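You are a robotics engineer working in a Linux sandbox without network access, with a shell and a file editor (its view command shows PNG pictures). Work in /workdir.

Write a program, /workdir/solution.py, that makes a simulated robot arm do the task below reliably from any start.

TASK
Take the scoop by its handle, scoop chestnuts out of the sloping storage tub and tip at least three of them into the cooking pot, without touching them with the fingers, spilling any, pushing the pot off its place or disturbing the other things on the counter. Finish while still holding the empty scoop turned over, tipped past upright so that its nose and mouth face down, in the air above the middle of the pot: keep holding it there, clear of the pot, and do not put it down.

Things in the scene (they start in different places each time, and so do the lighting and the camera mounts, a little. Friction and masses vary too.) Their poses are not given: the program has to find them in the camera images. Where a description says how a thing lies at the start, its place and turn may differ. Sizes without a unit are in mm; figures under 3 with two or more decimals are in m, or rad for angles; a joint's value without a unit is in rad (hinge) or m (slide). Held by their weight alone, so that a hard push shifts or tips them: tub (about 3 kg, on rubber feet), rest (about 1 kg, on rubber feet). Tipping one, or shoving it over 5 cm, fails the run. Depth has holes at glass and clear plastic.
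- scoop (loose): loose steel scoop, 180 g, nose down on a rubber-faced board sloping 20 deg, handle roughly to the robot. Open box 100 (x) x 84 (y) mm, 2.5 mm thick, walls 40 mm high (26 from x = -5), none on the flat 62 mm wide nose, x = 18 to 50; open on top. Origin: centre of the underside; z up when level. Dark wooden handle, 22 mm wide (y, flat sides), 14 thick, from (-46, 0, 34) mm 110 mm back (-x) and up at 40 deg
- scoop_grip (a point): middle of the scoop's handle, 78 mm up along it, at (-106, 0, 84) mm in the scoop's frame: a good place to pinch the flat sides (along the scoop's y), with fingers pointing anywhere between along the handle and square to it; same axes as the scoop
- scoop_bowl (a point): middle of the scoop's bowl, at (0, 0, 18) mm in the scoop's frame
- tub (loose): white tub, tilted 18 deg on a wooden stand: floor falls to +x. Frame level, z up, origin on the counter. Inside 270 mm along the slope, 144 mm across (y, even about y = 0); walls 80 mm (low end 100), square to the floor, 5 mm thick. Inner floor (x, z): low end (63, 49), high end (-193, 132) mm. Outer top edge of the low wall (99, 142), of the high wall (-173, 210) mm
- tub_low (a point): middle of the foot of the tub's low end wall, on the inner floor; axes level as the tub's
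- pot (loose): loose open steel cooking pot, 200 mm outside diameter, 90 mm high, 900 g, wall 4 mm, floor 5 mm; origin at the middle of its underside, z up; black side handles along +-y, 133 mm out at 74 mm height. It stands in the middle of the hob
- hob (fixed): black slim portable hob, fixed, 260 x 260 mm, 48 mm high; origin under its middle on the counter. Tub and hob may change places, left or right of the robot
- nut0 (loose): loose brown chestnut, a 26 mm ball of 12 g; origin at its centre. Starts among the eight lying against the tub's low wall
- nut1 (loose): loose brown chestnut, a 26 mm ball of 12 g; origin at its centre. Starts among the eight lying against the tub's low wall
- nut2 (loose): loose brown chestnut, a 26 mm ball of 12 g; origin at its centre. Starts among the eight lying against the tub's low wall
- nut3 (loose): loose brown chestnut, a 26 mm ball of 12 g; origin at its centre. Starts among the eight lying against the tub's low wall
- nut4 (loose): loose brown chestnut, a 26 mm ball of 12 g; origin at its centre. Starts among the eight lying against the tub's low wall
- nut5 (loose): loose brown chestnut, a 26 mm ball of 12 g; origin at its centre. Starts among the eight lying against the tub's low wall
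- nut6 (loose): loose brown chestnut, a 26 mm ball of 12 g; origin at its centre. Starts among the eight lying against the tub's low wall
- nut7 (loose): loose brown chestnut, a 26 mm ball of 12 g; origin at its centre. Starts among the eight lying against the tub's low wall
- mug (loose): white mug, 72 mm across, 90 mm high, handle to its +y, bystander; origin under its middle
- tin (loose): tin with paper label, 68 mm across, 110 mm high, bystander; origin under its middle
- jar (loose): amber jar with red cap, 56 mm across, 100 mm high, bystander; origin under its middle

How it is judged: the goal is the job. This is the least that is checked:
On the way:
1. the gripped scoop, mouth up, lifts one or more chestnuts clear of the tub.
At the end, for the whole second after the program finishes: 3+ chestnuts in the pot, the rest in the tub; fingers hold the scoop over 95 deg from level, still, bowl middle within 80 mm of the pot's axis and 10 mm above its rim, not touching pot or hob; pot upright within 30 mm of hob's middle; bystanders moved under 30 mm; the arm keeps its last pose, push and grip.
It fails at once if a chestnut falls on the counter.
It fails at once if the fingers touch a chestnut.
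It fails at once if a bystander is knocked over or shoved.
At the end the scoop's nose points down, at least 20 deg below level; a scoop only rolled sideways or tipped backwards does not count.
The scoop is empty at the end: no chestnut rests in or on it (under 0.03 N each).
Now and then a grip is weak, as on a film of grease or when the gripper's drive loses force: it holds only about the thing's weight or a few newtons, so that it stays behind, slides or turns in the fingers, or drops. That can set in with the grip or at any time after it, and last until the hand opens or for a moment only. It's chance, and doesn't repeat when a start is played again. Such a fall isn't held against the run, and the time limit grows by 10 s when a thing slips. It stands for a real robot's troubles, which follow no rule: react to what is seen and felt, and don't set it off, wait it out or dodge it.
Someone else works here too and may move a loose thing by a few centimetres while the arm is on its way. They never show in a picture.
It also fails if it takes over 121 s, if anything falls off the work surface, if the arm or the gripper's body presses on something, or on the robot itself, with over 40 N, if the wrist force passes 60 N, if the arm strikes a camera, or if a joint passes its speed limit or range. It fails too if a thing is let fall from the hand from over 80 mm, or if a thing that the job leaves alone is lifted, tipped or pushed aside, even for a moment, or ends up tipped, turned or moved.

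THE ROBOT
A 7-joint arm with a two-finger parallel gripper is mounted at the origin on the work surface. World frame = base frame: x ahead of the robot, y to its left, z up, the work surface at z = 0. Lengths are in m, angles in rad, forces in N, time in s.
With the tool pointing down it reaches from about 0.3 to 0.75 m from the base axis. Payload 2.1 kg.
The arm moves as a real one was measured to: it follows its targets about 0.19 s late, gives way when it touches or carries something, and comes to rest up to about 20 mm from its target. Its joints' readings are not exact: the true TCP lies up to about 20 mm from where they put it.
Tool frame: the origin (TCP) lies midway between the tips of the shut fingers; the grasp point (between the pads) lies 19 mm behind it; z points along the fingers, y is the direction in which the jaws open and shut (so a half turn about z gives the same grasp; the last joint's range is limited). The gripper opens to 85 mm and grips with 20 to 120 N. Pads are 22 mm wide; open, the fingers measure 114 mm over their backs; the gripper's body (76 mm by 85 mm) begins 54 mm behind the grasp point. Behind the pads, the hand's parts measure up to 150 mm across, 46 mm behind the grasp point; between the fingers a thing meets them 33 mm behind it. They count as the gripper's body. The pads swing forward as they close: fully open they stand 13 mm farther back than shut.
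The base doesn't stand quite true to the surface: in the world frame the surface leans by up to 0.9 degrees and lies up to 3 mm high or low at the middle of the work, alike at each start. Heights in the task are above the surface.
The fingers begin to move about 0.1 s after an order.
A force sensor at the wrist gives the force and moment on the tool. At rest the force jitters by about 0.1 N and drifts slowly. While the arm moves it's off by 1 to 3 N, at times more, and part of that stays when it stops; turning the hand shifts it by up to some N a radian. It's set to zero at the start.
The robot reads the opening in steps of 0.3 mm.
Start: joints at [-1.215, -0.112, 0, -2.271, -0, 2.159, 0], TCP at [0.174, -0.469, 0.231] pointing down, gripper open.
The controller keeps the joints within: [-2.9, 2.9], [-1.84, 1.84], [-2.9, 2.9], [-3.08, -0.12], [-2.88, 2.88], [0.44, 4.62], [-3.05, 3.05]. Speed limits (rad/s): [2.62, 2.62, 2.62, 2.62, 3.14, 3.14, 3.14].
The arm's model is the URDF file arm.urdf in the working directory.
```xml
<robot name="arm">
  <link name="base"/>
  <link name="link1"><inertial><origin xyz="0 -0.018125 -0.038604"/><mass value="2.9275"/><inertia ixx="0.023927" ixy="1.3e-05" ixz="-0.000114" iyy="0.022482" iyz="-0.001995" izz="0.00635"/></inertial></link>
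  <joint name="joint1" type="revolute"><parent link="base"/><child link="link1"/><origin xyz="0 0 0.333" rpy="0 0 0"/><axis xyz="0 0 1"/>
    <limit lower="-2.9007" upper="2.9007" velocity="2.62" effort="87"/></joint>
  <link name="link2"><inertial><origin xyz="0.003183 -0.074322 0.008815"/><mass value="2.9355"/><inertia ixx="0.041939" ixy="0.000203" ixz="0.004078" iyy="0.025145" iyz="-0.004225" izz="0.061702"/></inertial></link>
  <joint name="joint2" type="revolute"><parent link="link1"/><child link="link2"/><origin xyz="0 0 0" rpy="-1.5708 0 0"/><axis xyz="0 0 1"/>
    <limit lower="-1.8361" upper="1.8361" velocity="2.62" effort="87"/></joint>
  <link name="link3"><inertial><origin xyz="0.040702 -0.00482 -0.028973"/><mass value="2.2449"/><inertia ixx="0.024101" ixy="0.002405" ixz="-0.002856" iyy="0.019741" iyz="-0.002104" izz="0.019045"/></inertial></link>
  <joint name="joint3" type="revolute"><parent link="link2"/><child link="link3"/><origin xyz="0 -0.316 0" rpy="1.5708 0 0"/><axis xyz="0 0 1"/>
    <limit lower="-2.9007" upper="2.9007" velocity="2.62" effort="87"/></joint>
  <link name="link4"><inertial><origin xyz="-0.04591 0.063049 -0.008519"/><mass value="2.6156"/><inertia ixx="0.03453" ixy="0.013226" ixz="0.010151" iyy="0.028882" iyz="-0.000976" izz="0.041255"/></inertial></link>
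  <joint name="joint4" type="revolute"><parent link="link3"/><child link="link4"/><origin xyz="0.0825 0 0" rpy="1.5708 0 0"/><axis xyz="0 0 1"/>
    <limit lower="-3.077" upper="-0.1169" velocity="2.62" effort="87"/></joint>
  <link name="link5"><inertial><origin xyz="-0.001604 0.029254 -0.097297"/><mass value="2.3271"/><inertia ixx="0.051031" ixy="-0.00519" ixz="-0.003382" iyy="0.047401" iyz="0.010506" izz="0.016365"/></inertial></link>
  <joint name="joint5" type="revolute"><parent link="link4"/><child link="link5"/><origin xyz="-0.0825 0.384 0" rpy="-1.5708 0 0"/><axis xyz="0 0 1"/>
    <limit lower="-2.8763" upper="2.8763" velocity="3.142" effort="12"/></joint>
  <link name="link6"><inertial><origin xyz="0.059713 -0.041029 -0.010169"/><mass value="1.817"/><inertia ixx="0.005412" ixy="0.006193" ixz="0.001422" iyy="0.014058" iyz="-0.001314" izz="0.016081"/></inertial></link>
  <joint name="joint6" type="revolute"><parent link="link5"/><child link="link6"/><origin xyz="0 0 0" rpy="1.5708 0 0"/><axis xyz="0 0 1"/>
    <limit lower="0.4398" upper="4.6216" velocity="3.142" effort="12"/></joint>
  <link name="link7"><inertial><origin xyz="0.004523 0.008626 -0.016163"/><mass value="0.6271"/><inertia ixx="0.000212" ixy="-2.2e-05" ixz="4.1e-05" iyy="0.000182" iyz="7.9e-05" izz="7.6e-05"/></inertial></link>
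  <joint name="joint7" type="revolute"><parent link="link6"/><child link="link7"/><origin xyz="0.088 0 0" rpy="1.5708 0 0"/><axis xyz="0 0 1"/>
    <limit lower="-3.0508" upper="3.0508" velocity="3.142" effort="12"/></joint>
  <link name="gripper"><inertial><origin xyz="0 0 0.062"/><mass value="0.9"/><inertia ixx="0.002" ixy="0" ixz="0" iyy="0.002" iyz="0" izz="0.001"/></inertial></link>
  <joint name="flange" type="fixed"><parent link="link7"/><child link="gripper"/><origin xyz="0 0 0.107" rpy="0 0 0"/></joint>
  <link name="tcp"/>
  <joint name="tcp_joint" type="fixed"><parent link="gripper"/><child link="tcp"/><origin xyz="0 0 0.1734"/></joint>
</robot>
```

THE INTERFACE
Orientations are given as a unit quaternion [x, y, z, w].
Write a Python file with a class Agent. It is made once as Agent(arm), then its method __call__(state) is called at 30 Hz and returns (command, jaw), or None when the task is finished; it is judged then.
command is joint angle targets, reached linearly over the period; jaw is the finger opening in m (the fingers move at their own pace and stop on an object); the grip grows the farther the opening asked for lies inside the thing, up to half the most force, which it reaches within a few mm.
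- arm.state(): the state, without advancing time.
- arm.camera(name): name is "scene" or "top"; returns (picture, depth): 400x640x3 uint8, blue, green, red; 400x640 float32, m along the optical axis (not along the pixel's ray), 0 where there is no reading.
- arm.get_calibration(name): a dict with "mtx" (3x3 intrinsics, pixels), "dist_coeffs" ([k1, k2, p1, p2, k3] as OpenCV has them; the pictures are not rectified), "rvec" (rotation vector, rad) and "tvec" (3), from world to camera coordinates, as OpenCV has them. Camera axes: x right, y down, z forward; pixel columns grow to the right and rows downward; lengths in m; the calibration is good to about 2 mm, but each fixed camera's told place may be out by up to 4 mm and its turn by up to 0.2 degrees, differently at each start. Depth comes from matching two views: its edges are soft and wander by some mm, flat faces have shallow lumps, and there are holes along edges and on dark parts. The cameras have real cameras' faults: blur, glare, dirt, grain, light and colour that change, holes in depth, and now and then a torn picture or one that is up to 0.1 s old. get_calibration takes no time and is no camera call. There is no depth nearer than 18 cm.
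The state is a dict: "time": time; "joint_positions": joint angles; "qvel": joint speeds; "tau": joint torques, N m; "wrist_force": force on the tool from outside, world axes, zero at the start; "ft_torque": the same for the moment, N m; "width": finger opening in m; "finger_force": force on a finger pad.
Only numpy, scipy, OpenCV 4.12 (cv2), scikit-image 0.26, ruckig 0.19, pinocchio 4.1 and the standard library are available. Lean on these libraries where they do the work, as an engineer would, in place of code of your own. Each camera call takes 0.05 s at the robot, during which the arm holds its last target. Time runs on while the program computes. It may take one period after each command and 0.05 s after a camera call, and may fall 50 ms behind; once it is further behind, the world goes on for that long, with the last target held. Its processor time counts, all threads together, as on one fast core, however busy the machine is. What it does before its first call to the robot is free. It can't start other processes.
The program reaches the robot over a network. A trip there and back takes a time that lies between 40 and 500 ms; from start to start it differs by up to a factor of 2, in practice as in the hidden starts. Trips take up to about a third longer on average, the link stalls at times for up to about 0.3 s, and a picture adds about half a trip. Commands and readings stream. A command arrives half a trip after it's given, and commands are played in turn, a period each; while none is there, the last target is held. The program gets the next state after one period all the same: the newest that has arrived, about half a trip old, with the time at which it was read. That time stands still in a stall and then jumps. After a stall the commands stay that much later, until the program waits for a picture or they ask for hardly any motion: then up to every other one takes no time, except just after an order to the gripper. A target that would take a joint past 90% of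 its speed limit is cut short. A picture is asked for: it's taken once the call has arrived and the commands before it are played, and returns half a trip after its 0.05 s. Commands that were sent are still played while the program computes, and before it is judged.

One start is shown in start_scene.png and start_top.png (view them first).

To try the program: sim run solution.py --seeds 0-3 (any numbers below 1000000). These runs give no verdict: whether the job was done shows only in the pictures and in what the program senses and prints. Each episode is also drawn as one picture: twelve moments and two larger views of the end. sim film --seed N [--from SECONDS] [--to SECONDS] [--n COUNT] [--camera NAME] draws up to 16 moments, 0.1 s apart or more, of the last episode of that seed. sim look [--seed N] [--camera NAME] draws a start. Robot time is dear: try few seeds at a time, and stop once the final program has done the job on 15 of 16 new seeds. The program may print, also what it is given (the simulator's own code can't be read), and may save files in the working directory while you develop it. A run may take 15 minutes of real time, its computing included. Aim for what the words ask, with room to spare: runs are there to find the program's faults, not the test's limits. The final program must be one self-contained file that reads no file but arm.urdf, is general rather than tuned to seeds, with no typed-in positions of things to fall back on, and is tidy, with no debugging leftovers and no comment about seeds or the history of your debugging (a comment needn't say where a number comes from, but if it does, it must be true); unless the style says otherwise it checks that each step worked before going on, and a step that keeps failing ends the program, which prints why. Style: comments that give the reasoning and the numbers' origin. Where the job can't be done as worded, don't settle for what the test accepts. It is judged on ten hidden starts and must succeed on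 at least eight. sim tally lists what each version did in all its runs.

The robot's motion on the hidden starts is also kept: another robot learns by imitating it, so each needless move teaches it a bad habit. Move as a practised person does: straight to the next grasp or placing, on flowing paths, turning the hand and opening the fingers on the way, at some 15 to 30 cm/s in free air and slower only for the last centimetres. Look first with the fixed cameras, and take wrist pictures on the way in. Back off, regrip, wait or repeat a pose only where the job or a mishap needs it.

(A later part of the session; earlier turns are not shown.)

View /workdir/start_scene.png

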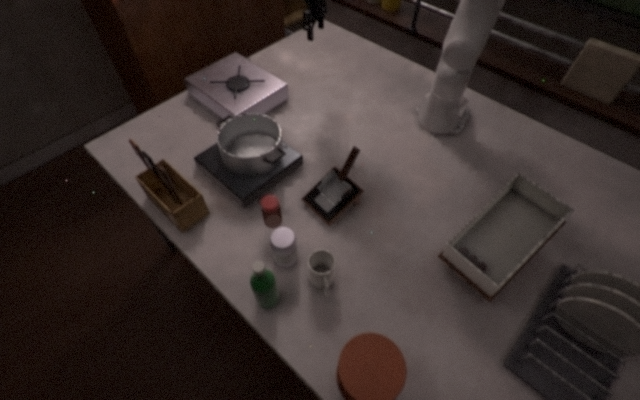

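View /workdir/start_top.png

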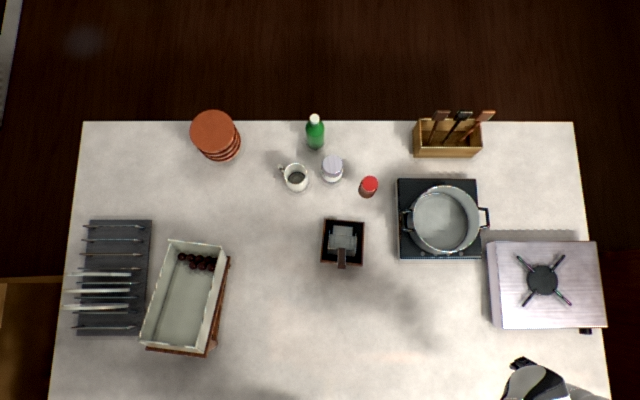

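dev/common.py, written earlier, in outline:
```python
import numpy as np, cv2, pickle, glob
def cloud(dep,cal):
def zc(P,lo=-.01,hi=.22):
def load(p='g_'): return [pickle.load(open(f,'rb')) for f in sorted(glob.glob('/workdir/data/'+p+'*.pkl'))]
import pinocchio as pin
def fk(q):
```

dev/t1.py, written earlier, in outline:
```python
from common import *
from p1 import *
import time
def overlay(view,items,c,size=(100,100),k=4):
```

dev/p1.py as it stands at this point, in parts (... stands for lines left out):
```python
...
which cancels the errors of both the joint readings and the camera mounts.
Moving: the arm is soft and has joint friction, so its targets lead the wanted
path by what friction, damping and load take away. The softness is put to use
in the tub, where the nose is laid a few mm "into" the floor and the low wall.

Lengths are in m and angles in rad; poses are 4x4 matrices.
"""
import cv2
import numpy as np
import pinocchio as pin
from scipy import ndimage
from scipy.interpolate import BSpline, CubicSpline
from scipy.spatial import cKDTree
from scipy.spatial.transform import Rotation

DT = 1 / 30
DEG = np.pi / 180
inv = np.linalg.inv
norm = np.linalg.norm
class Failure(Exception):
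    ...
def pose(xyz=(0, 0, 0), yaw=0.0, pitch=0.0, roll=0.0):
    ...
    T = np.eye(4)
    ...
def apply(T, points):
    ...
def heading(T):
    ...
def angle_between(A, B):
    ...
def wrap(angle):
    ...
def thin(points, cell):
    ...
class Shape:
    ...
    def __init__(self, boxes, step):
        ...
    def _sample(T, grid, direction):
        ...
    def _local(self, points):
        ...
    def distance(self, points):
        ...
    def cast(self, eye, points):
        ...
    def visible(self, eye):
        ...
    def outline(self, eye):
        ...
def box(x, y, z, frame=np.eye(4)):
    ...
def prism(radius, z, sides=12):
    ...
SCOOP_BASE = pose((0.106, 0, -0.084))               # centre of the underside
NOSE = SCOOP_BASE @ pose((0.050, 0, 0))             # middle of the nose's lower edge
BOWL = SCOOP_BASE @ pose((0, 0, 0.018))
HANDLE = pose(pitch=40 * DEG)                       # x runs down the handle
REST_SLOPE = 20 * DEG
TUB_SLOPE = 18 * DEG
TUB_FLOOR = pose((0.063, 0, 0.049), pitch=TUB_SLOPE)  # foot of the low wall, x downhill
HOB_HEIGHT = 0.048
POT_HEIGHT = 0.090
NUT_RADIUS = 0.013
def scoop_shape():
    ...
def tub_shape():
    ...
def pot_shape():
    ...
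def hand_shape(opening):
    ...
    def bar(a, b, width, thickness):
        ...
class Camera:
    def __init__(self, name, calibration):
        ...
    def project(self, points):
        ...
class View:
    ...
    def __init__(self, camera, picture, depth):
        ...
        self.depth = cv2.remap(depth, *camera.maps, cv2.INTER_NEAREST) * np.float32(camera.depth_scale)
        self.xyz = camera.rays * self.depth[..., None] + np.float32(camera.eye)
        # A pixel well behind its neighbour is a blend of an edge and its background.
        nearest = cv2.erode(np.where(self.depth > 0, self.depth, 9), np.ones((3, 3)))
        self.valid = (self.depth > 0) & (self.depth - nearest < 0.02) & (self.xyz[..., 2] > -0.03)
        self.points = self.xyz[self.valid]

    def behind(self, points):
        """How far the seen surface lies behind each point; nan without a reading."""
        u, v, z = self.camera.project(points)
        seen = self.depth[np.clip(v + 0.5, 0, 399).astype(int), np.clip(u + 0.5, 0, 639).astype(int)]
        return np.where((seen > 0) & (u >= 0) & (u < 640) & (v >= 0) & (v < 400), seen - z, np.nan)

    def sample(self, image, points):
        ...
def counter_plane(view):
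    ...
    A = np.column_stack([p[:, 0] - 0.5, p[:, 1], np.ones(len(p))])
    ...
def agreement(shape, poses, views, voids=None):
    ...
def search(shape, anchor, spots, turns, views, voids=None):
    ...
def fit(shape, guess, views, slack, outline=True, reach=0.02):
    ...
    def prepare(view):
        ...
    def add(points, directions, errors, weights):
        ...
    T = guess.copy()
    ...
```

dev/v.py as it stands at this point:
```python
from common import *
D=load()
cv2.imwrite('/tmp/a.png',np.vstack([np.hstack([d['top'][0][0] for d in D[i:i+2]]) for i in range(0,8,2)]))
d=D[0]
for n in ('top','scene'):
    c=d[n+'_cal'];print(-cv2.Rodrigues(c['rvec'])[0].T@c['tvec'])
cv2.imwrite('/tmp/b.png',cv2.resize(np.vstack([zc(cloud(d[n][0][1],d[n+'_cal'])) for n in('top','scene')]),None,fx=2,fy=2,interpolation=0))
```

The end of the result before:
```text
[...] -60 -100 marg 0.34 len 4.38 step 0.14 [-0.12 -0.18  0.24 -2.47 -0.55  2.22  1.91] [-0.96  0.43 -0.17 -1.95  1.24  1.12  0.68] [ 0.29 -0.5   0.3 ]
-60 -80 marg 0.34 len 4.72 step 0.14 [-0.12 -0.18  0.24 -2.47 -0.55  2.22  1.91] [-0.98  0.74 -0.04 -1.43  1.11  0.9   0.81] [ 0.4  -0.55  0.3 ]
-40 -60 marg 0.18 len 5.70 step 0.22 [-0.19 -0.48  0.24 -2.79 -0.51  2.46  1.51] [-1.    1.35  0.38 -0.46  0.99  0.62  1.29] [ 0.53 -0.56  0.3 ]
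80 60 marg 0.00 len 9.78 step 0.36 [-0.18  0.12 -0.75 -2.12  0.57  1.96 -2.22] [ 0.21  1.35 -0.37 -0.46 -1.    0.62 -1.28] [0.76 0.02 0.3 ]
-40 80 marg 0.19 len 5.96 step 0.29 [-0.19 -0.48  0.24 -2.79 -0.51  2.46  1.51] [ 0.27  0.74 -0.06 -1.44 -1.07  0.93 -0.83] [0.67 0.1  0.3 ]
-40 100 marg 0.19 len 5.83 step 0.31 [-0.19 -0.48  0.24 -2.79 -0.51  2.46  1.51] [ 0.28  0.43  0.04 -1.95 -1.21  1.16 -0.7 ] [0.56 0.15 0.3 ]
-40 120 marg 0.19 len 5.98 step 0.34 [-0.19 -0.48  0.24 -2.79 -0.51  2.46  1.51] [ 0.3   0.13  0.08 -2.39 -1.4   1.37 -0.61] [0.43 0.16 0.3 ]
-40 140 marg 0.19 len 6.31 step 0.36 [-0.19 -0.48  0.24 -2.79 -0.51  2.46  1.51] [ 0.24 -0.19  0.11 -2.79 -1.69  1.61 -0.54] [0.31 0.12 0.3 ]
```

```bash
cd /workdir; export OMP_NUM_THREADS=1 OPENBLAS_NUM_THREADS=1; python - <<'E'
s=open('dev/p1.py').read()
s=s.replace("from scipy.interpolate import BSpline, CubicSpline\n","")
s=s.replace("import cv2\n","import copy\n\nimport cv2\n",1)
s=s.replace('''    def behind(self, points):''','''    def only(self, keep):
        """This view with a subset of its points."""
        view = copy.copy(self)
        view.points = self.points[keep]
        return view

    def without(self, shape, T, margin=0.012):
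        """This view without the points that belong to a shape."""
        local = apply(inv(T), self.points)
        near = np.flatnonzero(((local > shape.points.min(0) - margin)
                               & (local < shape.points.max(0) + margin)).all(1))
        keep = np.ones(len(local), bool)
        keep[near] = shape.distance(local[near]) > margin
        return self.only(keep)

    def behind(self, points):''')
open('dev/p1.py','w').write(s)
E
cat > dev/p2.py <<'E'

def find_nuts(view, frame, x, y):
    """Centres (x, y) of the chestnuts that lie on a frame's z = 0, within limits."""
    cell, rim = 0.002, 0.02
    grid = np.mgrid[x[0] - rim:x[1] + rim:cell, y[0] - rim:y[1] + rim:cell].transpose(1, 2, 0)
    points = apply(frame, np.dstack([grid, np.full(grid.shape[:2], NUT_RADIUS)]))
    blue, green, red = (view.sample(view.colour, points) / view.white()).transpose(2, 0, 1)
    brown = np.clip((red - green) / (red + green + 0.05) / 0.1 - 0.6, 0, 1)
    brown[view.behind(points) < -0.035] = 0
    disc = np.float32(cv2.getStructuringElement(cv2.MORPH_ELLIPSE, (11, 11)))
    cover = ndimage.convolve(brown, disc / disc.sum())
    cover[((grid < [x[0], y[0]]) | (grid > [x[1], y[1]])).any(2)] = 0
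    nuts = []
    while cover.max() > 0.5:
        nuts.append(grid[np.unravel_index(cover.argmax(), cover.shape)])
        cover[norm(grid - nuts[-1], axis=2) < 1.7 * NUT_RADIUS] = 0
    return np.reshape(nuts, (-1, 2))


class Kitchen:
    """Where the counter, the tub, the pot and the lying scoop are."""

    # Air beside and behind the handle, which tells it from a wall's rim.
    HANDLE_VOIDS = apply(HANDLE, [(x, y, 0) for x in (-0.03, -0.01, 0.01, 0.03)
                                  for y in (-0.028, 0.028)] + [(-0.052, y, 0) for y in (-0.01, 0.01)])
    STANDING = (0.03, 0.03, 0.003, 0.002, 0.002, 0.2)   # slack of a thing on the counter

    def __init__(self):
        self.scoop_shape, self.tub_shape, self.pot_shape = scoop_shape(), tub_shape(), pot_shape()
        self.counter = self.tub = self.pot = self.scoop = self.things = None

    def level(self, views):
        """Find the counter's lean, and scale each camera's depth by its known height."""
        planes = [counter_plane(view) for view in views]
        for view, plane in zip(views, planes):
            view.camera.depth_scale *= view.camera.eye[2] / (view.camera.eye[2] - plane[2])
        slope_x, slope_y, _ = np.mean(planes, axis=0)
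        self.counter = pose((0.5, 0, 0), pitch=-slope_x, roll=slope_y)

    def spots(self, views, low, high, cell):
        """Surface points within the arm's reach and a band of heights."""
        points = np.vstack([view.points for view in views])
        height = (points - self.counter[:3, 3]) @ self.counter[:3, 2]
        points = points[(height > low) & (height < high)]
        points = points[(norm(points[:, :2], axis=1) < 0.85) & (points[:, 0] > 0.15)]
        return points[thin(points, cell)]

    def turns(self, yaws, pitch=0.0):
        return [self.counter @ pose(yaw=yaw, pitch=pitch) for yaw in yaws]

    @staticmethod
    def confirm(shape, guess, views, slack, outline, voids=None):
        if guess is None:
            return None
        T = fit(shape, guess, views, slack, outline)
        return T if agreement(shape, [T], views, voids)[0] > 0.35 else None

    def find_tub(self, views):
        anchor = apply(TUB_FLOOR, (-0.2, 0, 0))
        guess = search(self.tub_shape, anchor,
                       self.spots(views, anchor[2] - 0.003, anchor[2] + 0.003, 0.02),
                       self.turns(np.arange(-90, 91, 10) * DEG), views)
        return self.confirm(self.tub_shape, guess, views, self.STANDING, False)

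    def find_pot(self, views):
        floor = HOB_HEIGHT + 0.005
        guess = search(self.pot_shape, np.array([0, 0, 0.005]),
                       self.spots(views, floor - 0.004, floor + 0.004, 0.015), self.turns([0]), views)
        return self.confirm(self.pot_shape, guess, views, self.STANDING, False)

    def find_scoop(self, views):
        guess = search(self.scoop_shape, apply(HANDLE, (0, 0, 0.007)),
                       self.spots(views, 0.14, 0.18, 0.012),
                       self.turns(np.arange(-75, 76, 15) * DEG, REST_SLOPE), views, self.HANDLE_VOIDS)
        return self.confirm(self.scoop_shape, guess, views, [0.02] * 3 + [0.1] * 3, True,
                            self.HANDLE_VOIDS)

    def follow(self, shape, T, views, slack, outline=False, voids=None):
        """Find a thing again that someone may have slid by a few centimetres."""
        shifts = np.mgrid[-7:8, -7:8, :1].reshape(3, -1).T * 0.009
        turns = [pose(yaw=yaw * DEG) @ T for yaw in (-12, 0, 12)]
        guess = search(shape, np.zeros(3), T[:3, 3] + shifts, turns, views, voids)
        stayed, moved = agreement(shape, [T, guess], views, voids)
        return self.confirm(shape, guess if moved > stayed + 0.08 else T, views, slack, outline, voids)


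# ------------------------------------------------------------------- moving

class Robot:
    """Kinematics, and the targets that make the soft arm follow a path."""

    # Controller and friction, from a regression on the arm's logged torques.
    JOINT_STIFFNESS = np.diag([45, 30, 45, 28, 35, 26, 10.0])
    FLANGE_STIFFNESS = np.diag([390, 390, 390, 14, 14, 14.0])
    JOINT_DAMPING = np.diag([5.4, 6.4, 4.0, 5.8, 3.6, 2.1, 1.0])
    FLANGE_DAMPING = np.diag([34, 34, 34, 1.8, 1.8, 1.8])
    FRICTION = np.array([0.29, 1.0, 0.9, 0.96, 0.6, 0.84, 0.45])
    BIAS = np.array([0.2, -0.55, -0.16, 0.63, 0.2, -0.08, 0.07])

    def __init__(self):
        self.model = pin.buildModelFromUrdf("arm.urdf")
        self.data = self.model.createData()
        self.tcp, self.flange = self.model.getFrameId("tcp"), self.model.getFrameId("gripper")
        self.low, self.high = self.model.lowerPositionLimit, self.model.upperPositionLimit

    def forward(self, q):
        pin.framesForwardKinematics(self.model, self.data, q)
        return self.data.oMf[self.tcp].homogeneous

    def jacobian(self, q, frame):
        return pin.computeFrameJacobian(self.model, self.data, q, frame, pin.LOCAL_WORLD_ALIGNED)

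    def track(self, q, poses):
        """Joint angles along a dense path of TCP poses; None if it is out of reach."""
        path = []
        for T in poses:
            for _ in range(12):
                now = self.forward(q)
                error = np.concatenate([T[:3, 3] - now[:3, 3], pin.log3(T[:3, :3] @ now[:3, :3].T)])
                if norm(error) < 2e-5:
                    break
                J = self.jacobian(q, self.tcp)
                J_inv = J.T @ inv(J @ J.T + 1e-4 * np.eye(6))
                step = J_inv @ error
                # The spare joint keeps the elbow up and the joints off their ends.
                # It moves only in proportion to the hand, never on its own.
                ease = 6 * (np.maximum(self.low + 0.5 - q, 0) - np.maximum(q - self.high + 0.5, 0))
                ease = (ease - q * (0, 0, 1.5, 0, 0.3, 0, 0)) * min(norm(step), 0.3)
                q = q + np.clip(step + ease - J_inv @ (J @ ease), -0.3, 0.3)
            if norm(error) > 1e-3 or np.minimum(q - self.low, self.high - q).min() < 0.05:
                return None
            path.append(q)
        return np.array(path)

    def targets(self, path, load):
        """Targets that lead the path by the torque it takes, over the stiffness."""
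        speeds = np.gradient(np.pad(path, ((1, 1), (0, 0)), "edge"), DT, axis=0)
        accelerations = np.gradient(speeds, DT, axis=0)
        # Friction changes sign over a few periods, so that the targets stay smooth.
        sliding = ndimage.gaussian_filter1d(np.tanh(speeds / 0.008), 1.5, axis=0, mode="constant")
        for q, v, a, s in zip(path, speeds[1:], accelerations[1:], sliding[1:]):
            J = self.jacobian(q, self.flange)
            torque = (self.FRICTION * s + self.BIAS + pin.crba(self.model, self.data, q) @ a
                      + (self.JOINT_DAMPING + J.T @ self.FLANGE_DAMPING @ J) @ v)
            if load is not None:
                lift = np.array([0, 0, SCOOP_WEIGHT])
                moment = np.cross(self.forward(q)[:3, :3] @ load, lift)
                torque += self.jacobian(q, self.tcp).T @ np.concatenate([lift, moment])
            lead = np.linalg.solve(self.JOINT_STIFFNESS + J.T @ self.FLANGE_STIFFNESS @ J, torque)
            yield np.clip(q + lead, self.low + 0.02, self.high - 0.02)


def flow(start, legs, blend, turn_rate):
    """Poses, one per period, through legs of (pose, speed).

    Straight legs at constant speed are averaged over a window of blend seconds,
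    which rounds the corners and eases the start and the stop.
    """
    keys = np.array([start] + [T for T, _ in legs])
    times = np.cumsum([0] + [max(norm(B[:3, 3] - A[:3, 3]) / speed, angle_between(A, B) / turn_rate, DT)
                             for A, (B, speed) in zip(keys, legs)])
    angles = np.unwrap(Rotation.from_matrix(keys[:, :3, :3]).as_euler("ZXY"), axis=0)
    t = np.arange(-blend / 2, times[-1] + blend / 2 + DT, DT)
    values = np.column_stack([np.interp(t, times, v) for v in np.hstack([keys[:, :3, 3], angles]).T])
    window = np.hanning(2 * int(blend / 2 / DT) + 1)
    values = ndimage.convolve1d(values, window / window.sum(), axis=0, mode="nearest")
    poses = np.tile(np.eye(4), (len(t), 1, 1))
    poses[:, :3, :3] = Rotation.from_euler("ZXY", values[:, 3:]).as_matrix()
    poses[:, :3, 3] = values[:, :3]
    return poses


# ------------------------------------------------------------------ the job

SCOOP_WEIGHT = 0.18 * 9.81
SCOOP_CENTRE = apply(SCOOP_BASE, (-0.025, 0, 0.02))     # of mass, estimated from the shape
# The fingers point 35 deg across the handle: steep enough to keep the hand above
# the tub's walls while the nose comes up, flat enough to turn the scoop over.
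# They pinch 3 mm above the grip point to keep the handle's end off the knuckles.
GRASP = (HANDLE @ pose((-0.003, 0, 0), pitch=(35 - 90) * DEG, roll=np.pi) @ pose((0, 0, 0.019)))
OPEN, SHUT = 0.06, 0.0
TRAVEL = 0.28               # m/s in free air
DIG_PITCH = 6 * DEG         # against the tub's floor, so that the nose's edge is what touches
CARRY_PITCH = -14 * DEG     # nose up: the chestnuts lie against the back wall


class Agent:
    def __init__(self, arm):
        cv2.setNumThreads(1)
        self.arm = arm
        self.robot, self.kitchen = Robot(), Kitchen()
        self.cameras = {name: Camera(name, arm.get_calibration(name)) for name in ("top", "scene")}
        self.state = self.q = self.target = self.jaw = None
        self.hand_error = np.zeros(3)   # seen TCP minus the TCP of the joint readings
        self.held = None                # the scoop's pose in the tool frame
        self.nuts = None
        self.steps = self.job()

    def __call__(self, state):
        self.state = state
        try:
            next(self.steps)
        except StopIteration:
            return None
        except Failure as failure:
            print("Stopped:", failure)
            return None
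        return self.target, self.jaw

    def job(self):
        self.q = self.target = np.array(self.state["joint_positions"])
        self.survey()
        yield from self.take_scoop()
        yield from self.go_to_tub()
        yield from self.fill_scoop()
        yield from self.pour()

    # ---- looking

    def look(self, name):
        view = View(self.cameras[name], *self.arm.camera(name))
        self.state = self.arm.state()
        return view

    def survey(self):
        k = self.kitchen
        shots = [(camera, *self.arm.camera(name)) for name, camera in self.cameras.items()]
        k.level([View(*shot) for shot in shots])
        views = [View(*shot) for shot in shots]
        k.tub, k.pot = k.find_tub(views), k.find_pot(views)
        gaps = []
        for shape, T in ((k.tub_shape, k.tub), (k.pot_shape, k.pot)):
            top, scene = (fit(shape, T, [view], k.STANDING, False) for view in views)
            gaps.append(scene[:2, 3] - top[:2, 3])
            T[:] = scene
        self.cameras["top"].eye[:2] += np.mean(gaps, axis=0)
        views[0] = View(*shots[0])
        k.scoop = k.find_scoop(views)
        k.scoop[:3, :3] = k.turns([heading(k.scoop)], REST_SLOPE)[0][:3, :3]
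        self.nuts = find_nuts(views[0], k.tub @ TUB_FLOOR, (-0.09, -0.008), (-0.064, 0.064))
        print("nuts", self.nuts.T)

    def hand(self, q=None):
        T = self.robot.forward(np.array(self.state["joint_positions"]) if q is None else q)
        T[:3, 3] += self.hand_error
        return T

    def see_hand(self, view):
        """Measure the hand's place; returns the view without the hand."""
        shape, told = hand_shape(self.state["width"]), self.hand()
        local = apply(inv(told), view.points)
        near = view.only((local[:, 2] > -0.235) & (local[:, 2] < -0.035))
        shifts = np.mgrid[-3:4, -3:4, -3:4].reshape(3, -1).T * 0.006
        guess = search(shape, np.zeros(3), told[:3, 3] + shifts, [told], [view])
        seen = fit(shape, guess, [near], [0.02] * 3 + [0.004] * 3)
        self.hand_error = self.hand_error + seen[:3, 3] - told[:3, 3]
        print("hand", self.hand_error * 1e3, agreement(shape, [seen], [view]))
        return view.without(shape, seen)

    # ---- moving

    def move(self, frame, legs, blend=0.6, turn_rate=1.0):
        """Take a frame that is fixed in the hand through legs of (pose, speed)."""
        poses = flow(self.hand(self.q) @ frame, legs, blend, turn_rate) @ inv(frame)
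        poses[:, :3, 3] -= self.hand_error
        path = self.robot.track(self.q, poses)
        if path is None:
            raise Failure("the next move is out of the arm's reach")
        load = None if self.held is None else apply(self.held, SCOOP_CENTRE)
        path = np.pad(path, ((0, 3), (0, 0)), "edge")
        for self.q, self.target in zip(path, self.robot.targets(path, load)):
            yield

    # ---- steps

    def take_scoop(self):
        k = self.kitchen
        self.jaw = OPEN
        ready = k.scoop @ GRASP @ pose((0, 0, -0.075))
        start = self.hand(self.q)
        legs = []
        for share in (0.25, 0.85):
            T = pin.SE3.Interpolate(pin.SE3(start), pin.SE3(ready), share).homogeneous
            T[:3, 3] = (1 - share) * start[:3, 3] + share * ready[:3, 3]
            T[2, 3] = 0.26
            legs.append((T, TRAVEL))
        frame = inv(GRASP)
        yield from self.move(frame, [(T @ frame, v) for T, v in legs + [(ready, 0.2)]])
        view = self.see_hand(self.look("scene"))
        old = k.scoop
        k.scoop = k.follow(k.scoop_shape, k.scoop, [view], [0.005] * 3 + [0.02] * 3, True)
        print("scoop", (k.scoop - old)[:3, 3] * 1e3, angle_between(old, k.scoop) / DEG)
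        k.scoop[:3, :3] = k.turns([heading(k.scoop)], REST_SLOPE)[0][:3, :3]
        yield from self.move(frame, [(k.scoop, 0.12)], 0.5)
        self.jaw = SHUT
        for _ in range(45):
            yield
            if self.state["finger_force"] > 30:
                break
        self.held = inv(GRASP)
        print("grip", self.state["width"], self.state["finger_force"], (inv(k.scoop @ GRASP) @ self.hand())[:3, 3] * 1e3)

    def in_tub(self, x, y, z, pitch):
        return self.kitchen.tub @ TUB_FLOOR @ pose((x, y, z), pitch=pitch)

    def go_to_tub(self):
        k = self.kitchen
        frame = self.held @ NOSE
        start, hover = self.hand(self.q) @ frame, self.in_tub(-0.11, 0, 0.105, DIG_PITCH)
        up = start.copy()
        up[2, 3] = hover[2, 3] + 0.02
        yield from self.move(frame, [(up, 0.2), (hover, TRAVEL)], 0.7)
        view = self.see_hand(self.look("scene"))
        guess = self.hand() @ self.held
        seen = fit(k.scoop_shape, guess, [view], [0.004, 0.003, 0.004, 0.015, 0.06, 0.015])
        D = inv(guess) @ seen
        print("held", D[:3, 3] * 1e3, pin.log3(D[:3, :3]) / DEG, ((seen - guess) @ NOSE)[:3, 3] * 1e3, agreement(k.scoop_shape, [seen], [view]))
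        self.held = inv(self.hand()) @ seen
        old = k.tub
        k.tub = k.follow(k.tub_shape, k.tub, [view.without(k.scoop_shape, seen)], k.STANDING)
        print("tub", (k.tub - old)[:3, 3] * 1e3)

    def fill_scoop(self):
        k = self.kitchen
        frame = self.held @ NOSE
        lanes = np.linspace(-0.014, 0.014, 15)
        catch = np.clip((0.034 - abs(self.nuts[:, 1] - lanes[:, None])) / 0.012, 0, 1).sum(1)
        y = lanes[(catch - 10 * abs(lanes)).argmax()]
        print("lane", y)
        yield from self.move(frame, [(self.in_tub(-0.11, y, 0.018, DIG_PITCH), 0.15),
                                     (self.in_tub(-0.085, y, -0.005, DIG_PITCH), 0.07),
                                     (self.in_tub(0.006, y, -0.005, DIG_PITCH), 0.06)], 0.4)
        self.look("top")
        yield from self.move(frame, [(self.in_tub(0.001, y, 0.012, -1 * DEG), 0.07),
                                     (self.in_tub(0.0, y, 0.055, -20 * DEG), 0.07),
                                     (self.in_tub(-0.003, y, 0.085, CARRY_PITCH - TUB_SLOPE), 0.04),
                                     (self.in_tub(-0.025, y, 0.125, CARRY_PITCH - TUB_SLOPE), 0.1)],
                             0.4, 0.5)
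        view = self.look("top")
        print("load", find_nuts(view, self.hand() @ self.held @ SCOOP_BASE, (-0.04, 0.04), (-0.032, 0.032)).T)
        print("left", len(find_nuts(view, k.tub @ TUB_FLOOR, (-0.09, -0.008), (-0.064, 0.064))))
        k.pot = k.follow(k.pot_shape, k.pot, [view], k.STANDING)

    def pour(self):
        k = self.kitchen
        frame = self.held @ NOSE
        start = self.hand(self.q) @ frame
        rim = apply(k.pot, (0, 0, POT_HEIGHT))
        outward = np.arctan2(rim[1], rim[0])
        side = np.sign(outward - np.arctan2(start[1, 3], start[0, 3]))

        def over_pot(turn, pitch, back, up):
            return pose(rim, yaw=outward + side * turn * DEG) @ pose((-back, 0, up), pitch=pitch)

        up = start.copy()
        up[2, 3] = 0.25
        yield from self.move(frame, [(up, 0.15), (over_pot(50, CARRY_PITCH, 0.05, 0.09), 0.25),
                                     (over_pot(55, -5 * DEG, 0.02, 0.035), 0.15),
                                     (over_pot(70, 35 * DEG, 0.015, 0.02), 0.1),
                                     (over_pot(115, 110 * DEG, 0.034, 0.045), 0.1)], 0.7, 0.75)
        self.look("top"), self.look("scene")
E
python - <<'E'
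s=open('/workdir/dev/p1.py').read()
s=s.replace('''    def behind(self, points):''','''    def white(self):
        """The grey counter's colour, as a reference for the light."""
        counter = (self.valid & (abs(self.xyz[..., 2]) < 0.012))[::4, ::4]
        return np.median(self.colour[::4, ::4][counter], axis=0)

    def behind(self, points):''')
open('/workdir/dev/p1.py','w').write(s)
E
cat > dev/wrap.py <<'E'

import pickle, time as _time, traceback
np.set_printoptions(precision=3,suppress=True,linewidth=170)
_A=Agent; _fit=fit; _fn=find_nuts; LOG=dict(log=[],pics=[],fits=[],nuts=[])
def fit(shape,guess,views,*a,**k):
    T=_fit(shape,guess,views,*a,**k); LOG['fits'].append((len(LOG['pics'])-1,shape.boxes,T.copy())); return T
def find_nuts(view,frame,*a):
    r=_fn(view,frame,*a); LOG['nuts'].append((max(i for i,p in enumerate(LOG['pics']) if p['name']==view.camera.name),frame.copy(),a,r)); return r
class _Arm:
    def __init__(s,a): s.a=a
    def __getattr__(s,n): return getattr(s.a,n)
    def camera(s,n):
        r=s.a.camera(n); LOG['pics'].append(dict(name=n,shot=r,st=s.a.state(),i=len(LOG['log']))); return r
class Agent(_A):
    def __init__(s,arm): super().__init__(_Arm(arm))
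    def __call__(s,st):
        try: c=super().__call__(st)
        except Exception: print(traceback.format_exc()); c=None
        if c is not None: LOG['log'].append(dict(st=st,c=c,q=s.q,held=s.held,err=s.hand_error,tub=s.kitchen.tub,pot=s.kitchen.pot))
        else:
            LOG['cams']={n:(s.arm.get_calibration(n),c_.eye,c_.depth_scale) for n,c_ in s.cameras.items()}
            f='data/r_%d.pkl'%(_time.time()*1e6); pickle.dump(LOG,open(f,'wb')); print('LOGFILE',f)
        return c
E
cat > dev/run.sh <<'E'
cd /workdir; [ -f dev/p2.py ] && cat dev/p1.py dev/p2.py > solution.py
cat solution.py dev/wrap.py $2 > dev/trial.py; sim run dev/trial.py --seeds $1 > /tmp/out.txt
awk '/^seed [0-9]+:/{s=$2; sub(":","",s)} /LOGFILE/{system("mv "$2" data/s"s".pkl"); next} {print}' /tmp/out.txt
E
cat > dev/an.py <<'E'
import sys; sys.path.insert(0,'/workdir')
from common import *
from t1 import overlay
from solution import *
def ld(s):
    d=pickle.load(open(f'/workdir/data/s{s}.pkl','rb')); d['C']={}
    for n,(cal,eye,sc) in d['cams'].items(): c=Camera(n,cal); c.eye=eye; c.depth_scale=sc; d['C'][n]=c
    return d
def vw(d,i): p=d['pics'][i]; return View(d['C'][p['name']],*p['shot'])
def series(d):
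    L=d['log']; t=np.array([l['st']['time'] for l in L]); q=np.array([l['st']['joint_positions'] for l in L]); qd=np.array([l['q'] for l in L]); qa=qd.copy()
    b=sorted({0,len(L)}|{p['i'] for p in d['pics']})
    for i,j in zip(b,b[1:]):
        tc=np.arange(j-i)/30; tc+=np.median(t[i:j]-tc); f=lambda x:np.array([np.interp(t[i:j],tc+x,c) for c in qd[i:j].T]).T
        qa[i:j]=f(min(np.arange(0,.9,.005),key=lambda x:abs(f(x)-q[i:j]).sum()))
    def nose(l,q): T=fk(q); T[:3,3]+=l['err']; return T if l['held'] is None else T@l['held']@NOSE
    return t,q,qa,np.array([nose(l,x) for l,x in zip(L,q)]),np.array([nose(l,x) for l,x in zip(L,qa)])
def pics(d):
    ims=[]
    for i,p in enumerate(d['pics']):
        if i<2: continue
        c=apply(fk(p['st']['joint_positions']),(.05,0,.03)); im=overlay(vw(d,i),[(Shape(b,.005),T,(0,255,0)) for j,b,T in d['fits'] if j==i],c,(110,110),3); cv2.putText(im,'%d %.1f'%(i,p['st']['time']),(2,14),0,.5,(0,0,255)); ims.append(im)
    return ims
def grid(ims,n):
    ims=ims+[ims[0]*0]*(-len(ims)%n); return np.vstack([np.hstack(ims[i:i+n]) for i in range(0,len(ims),n)])
if __name__=='__main__':
    d=ld(sys.argv[1]); L=d['log']; t,q,qa,N,Nd=series(d); S=lambda k:np.array([l['st'][k] for l in L])
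    Fl=np.array([inv(l['tub']@TUB_FLOOR) for l in L])
    plot([('q err',t,np.clip((q-qa)*1e3,-30,30)),('nose err',t,np.clip((N-Nd)[:,:3,3]*1e3,-15,15)),('nose in tub',t,np.clip((Fl@N)[:,:3,3]*1e3,-20,20)),('F tub',t,np.einsum('nij,nj->ni',Fl[:,:3,:3],S('wrist_force'))),('width',t,np.clip(S('width')*1e3,15,30)),('ff',t,S('finger_force')),('qvel',t,S('qvel'))],H=170)
    cv2.imwrite('/tmp/a.png',np.vstack([grid(pics(ld(s)),6) for s in sys.argv[1:]]))
E
time bash dev/run.sh 0-2; python dev/an.py 0 1 2
```

View /tmp/a.png

View /tmp/p.png

```text
seed 0: ran (25.8 s, 0.72 s of it while the program computed)
  peaks (forces smoothed over 0.04 s; joint_speed as a share of its limit): {'wrist_N': 15.11, 'joint_speed': 0.48}
  printed:
    nuts []
    hand [-6.857  4.217  1.175] [0.481]
    scoop [0.117 0.454 0.51 ] 1.280374811102824
    grip 0.02142 59.34938192367554 [1.051 0.488 1.074]
    hand [-5.772  0.327  1.22 ] [0.459]
    held [-5.051 -5.164  0.907] [-1.67   0.467 -1.583] [-8.655 -9.86   2.07 ] [0.786]
    tub [0.004 0.343 0.363]
    lane 0.0
    load [[-0.036 -0.024 -0.038]
     [ 0.006 -0.014 -0.032]]
    left 1
seed 1: ran (25.58 s, 0.71 s of it while the program computed)
  peaks (forces smoothed over 0.04 s; joint_speed as a share of its limit): {'wrist_N': 7.31, 'joint_speed': 0.3}
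  printed:
    nuts [[-0.034 -0.034 -0.032 -0.016 -0.014 -0.014 -0.012 -0.012]
     [-0.012  0.014 -0.04   0.028 -0.026 -0.002 -0.052  0.05 ]]
    hand [ 0.134  7.078 -2.59 ] [0.34]
    scoop [-2.335 -1.468 -1.931] 0.8715908946933053
    grip 0.021165000000000003 58.46460700035095 [1.677 0.1   0.786]
    hand [ 6.556 10.884 -4.034] [0.29]
    held [3.966 2.259 1.471] [ 0.926 -1.668  1.044] [6.227 8.328 3.185] [0.549]
    tub [-0.136 -0.226 -0.291]
    lane 0.0
    load [[-0.04  -0.026 -0.016]
     [ 0.002 -0.02   0.   ]]
    left 2
seed 2: ran (26.74 s, 0.69 s of it while the program computed)
  peaks (forces smoothed over 0.04 s; joint_speed as a share of its limit): {'wrist_N': 7.14, 'joint_speed': 0.31}
  printed:
    nuts [[-0.034 -0.024 -0.016 -0.034 -0.016 -0.02  -0.012]
     [-0.012  0.008 -0.026 -0.04   0.032  0.054 -0.048]]
    hand [-7.569  5.458 -1.747] [0.322]
    scoop [-4.065 -0.434 -3.18 ] 1.6743103652646203
    grip 0.021165000000000003 58.437570333480835 [ 1.364 -0.196  0.814]
    hand [-8.239  3.046  0.068] [0.482]
    held [ 2.064 -1.884  1.766] [-1.177  0.682 -0.238] [ 0.12  -4.37  -0.501] [0.75]
    tub [-0.297 -0.181 -0.164]
    lane -0.014
    load [[-0.032 -0.032 -0.012 -0.032]
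     [-0.002  0.022  0.01  -0.026]]
    left 2
seed 0 drawn, picture: /workdir/pics/film_14_0.png
seed 1 drawn, picture: /workdir/pics/film_14_1.png
seed 2 drawn, picture: /workdir/pics/film_14_2.png
3 run

real	0m33.994s
user	0m0.034s
sys	0m0.016s
```

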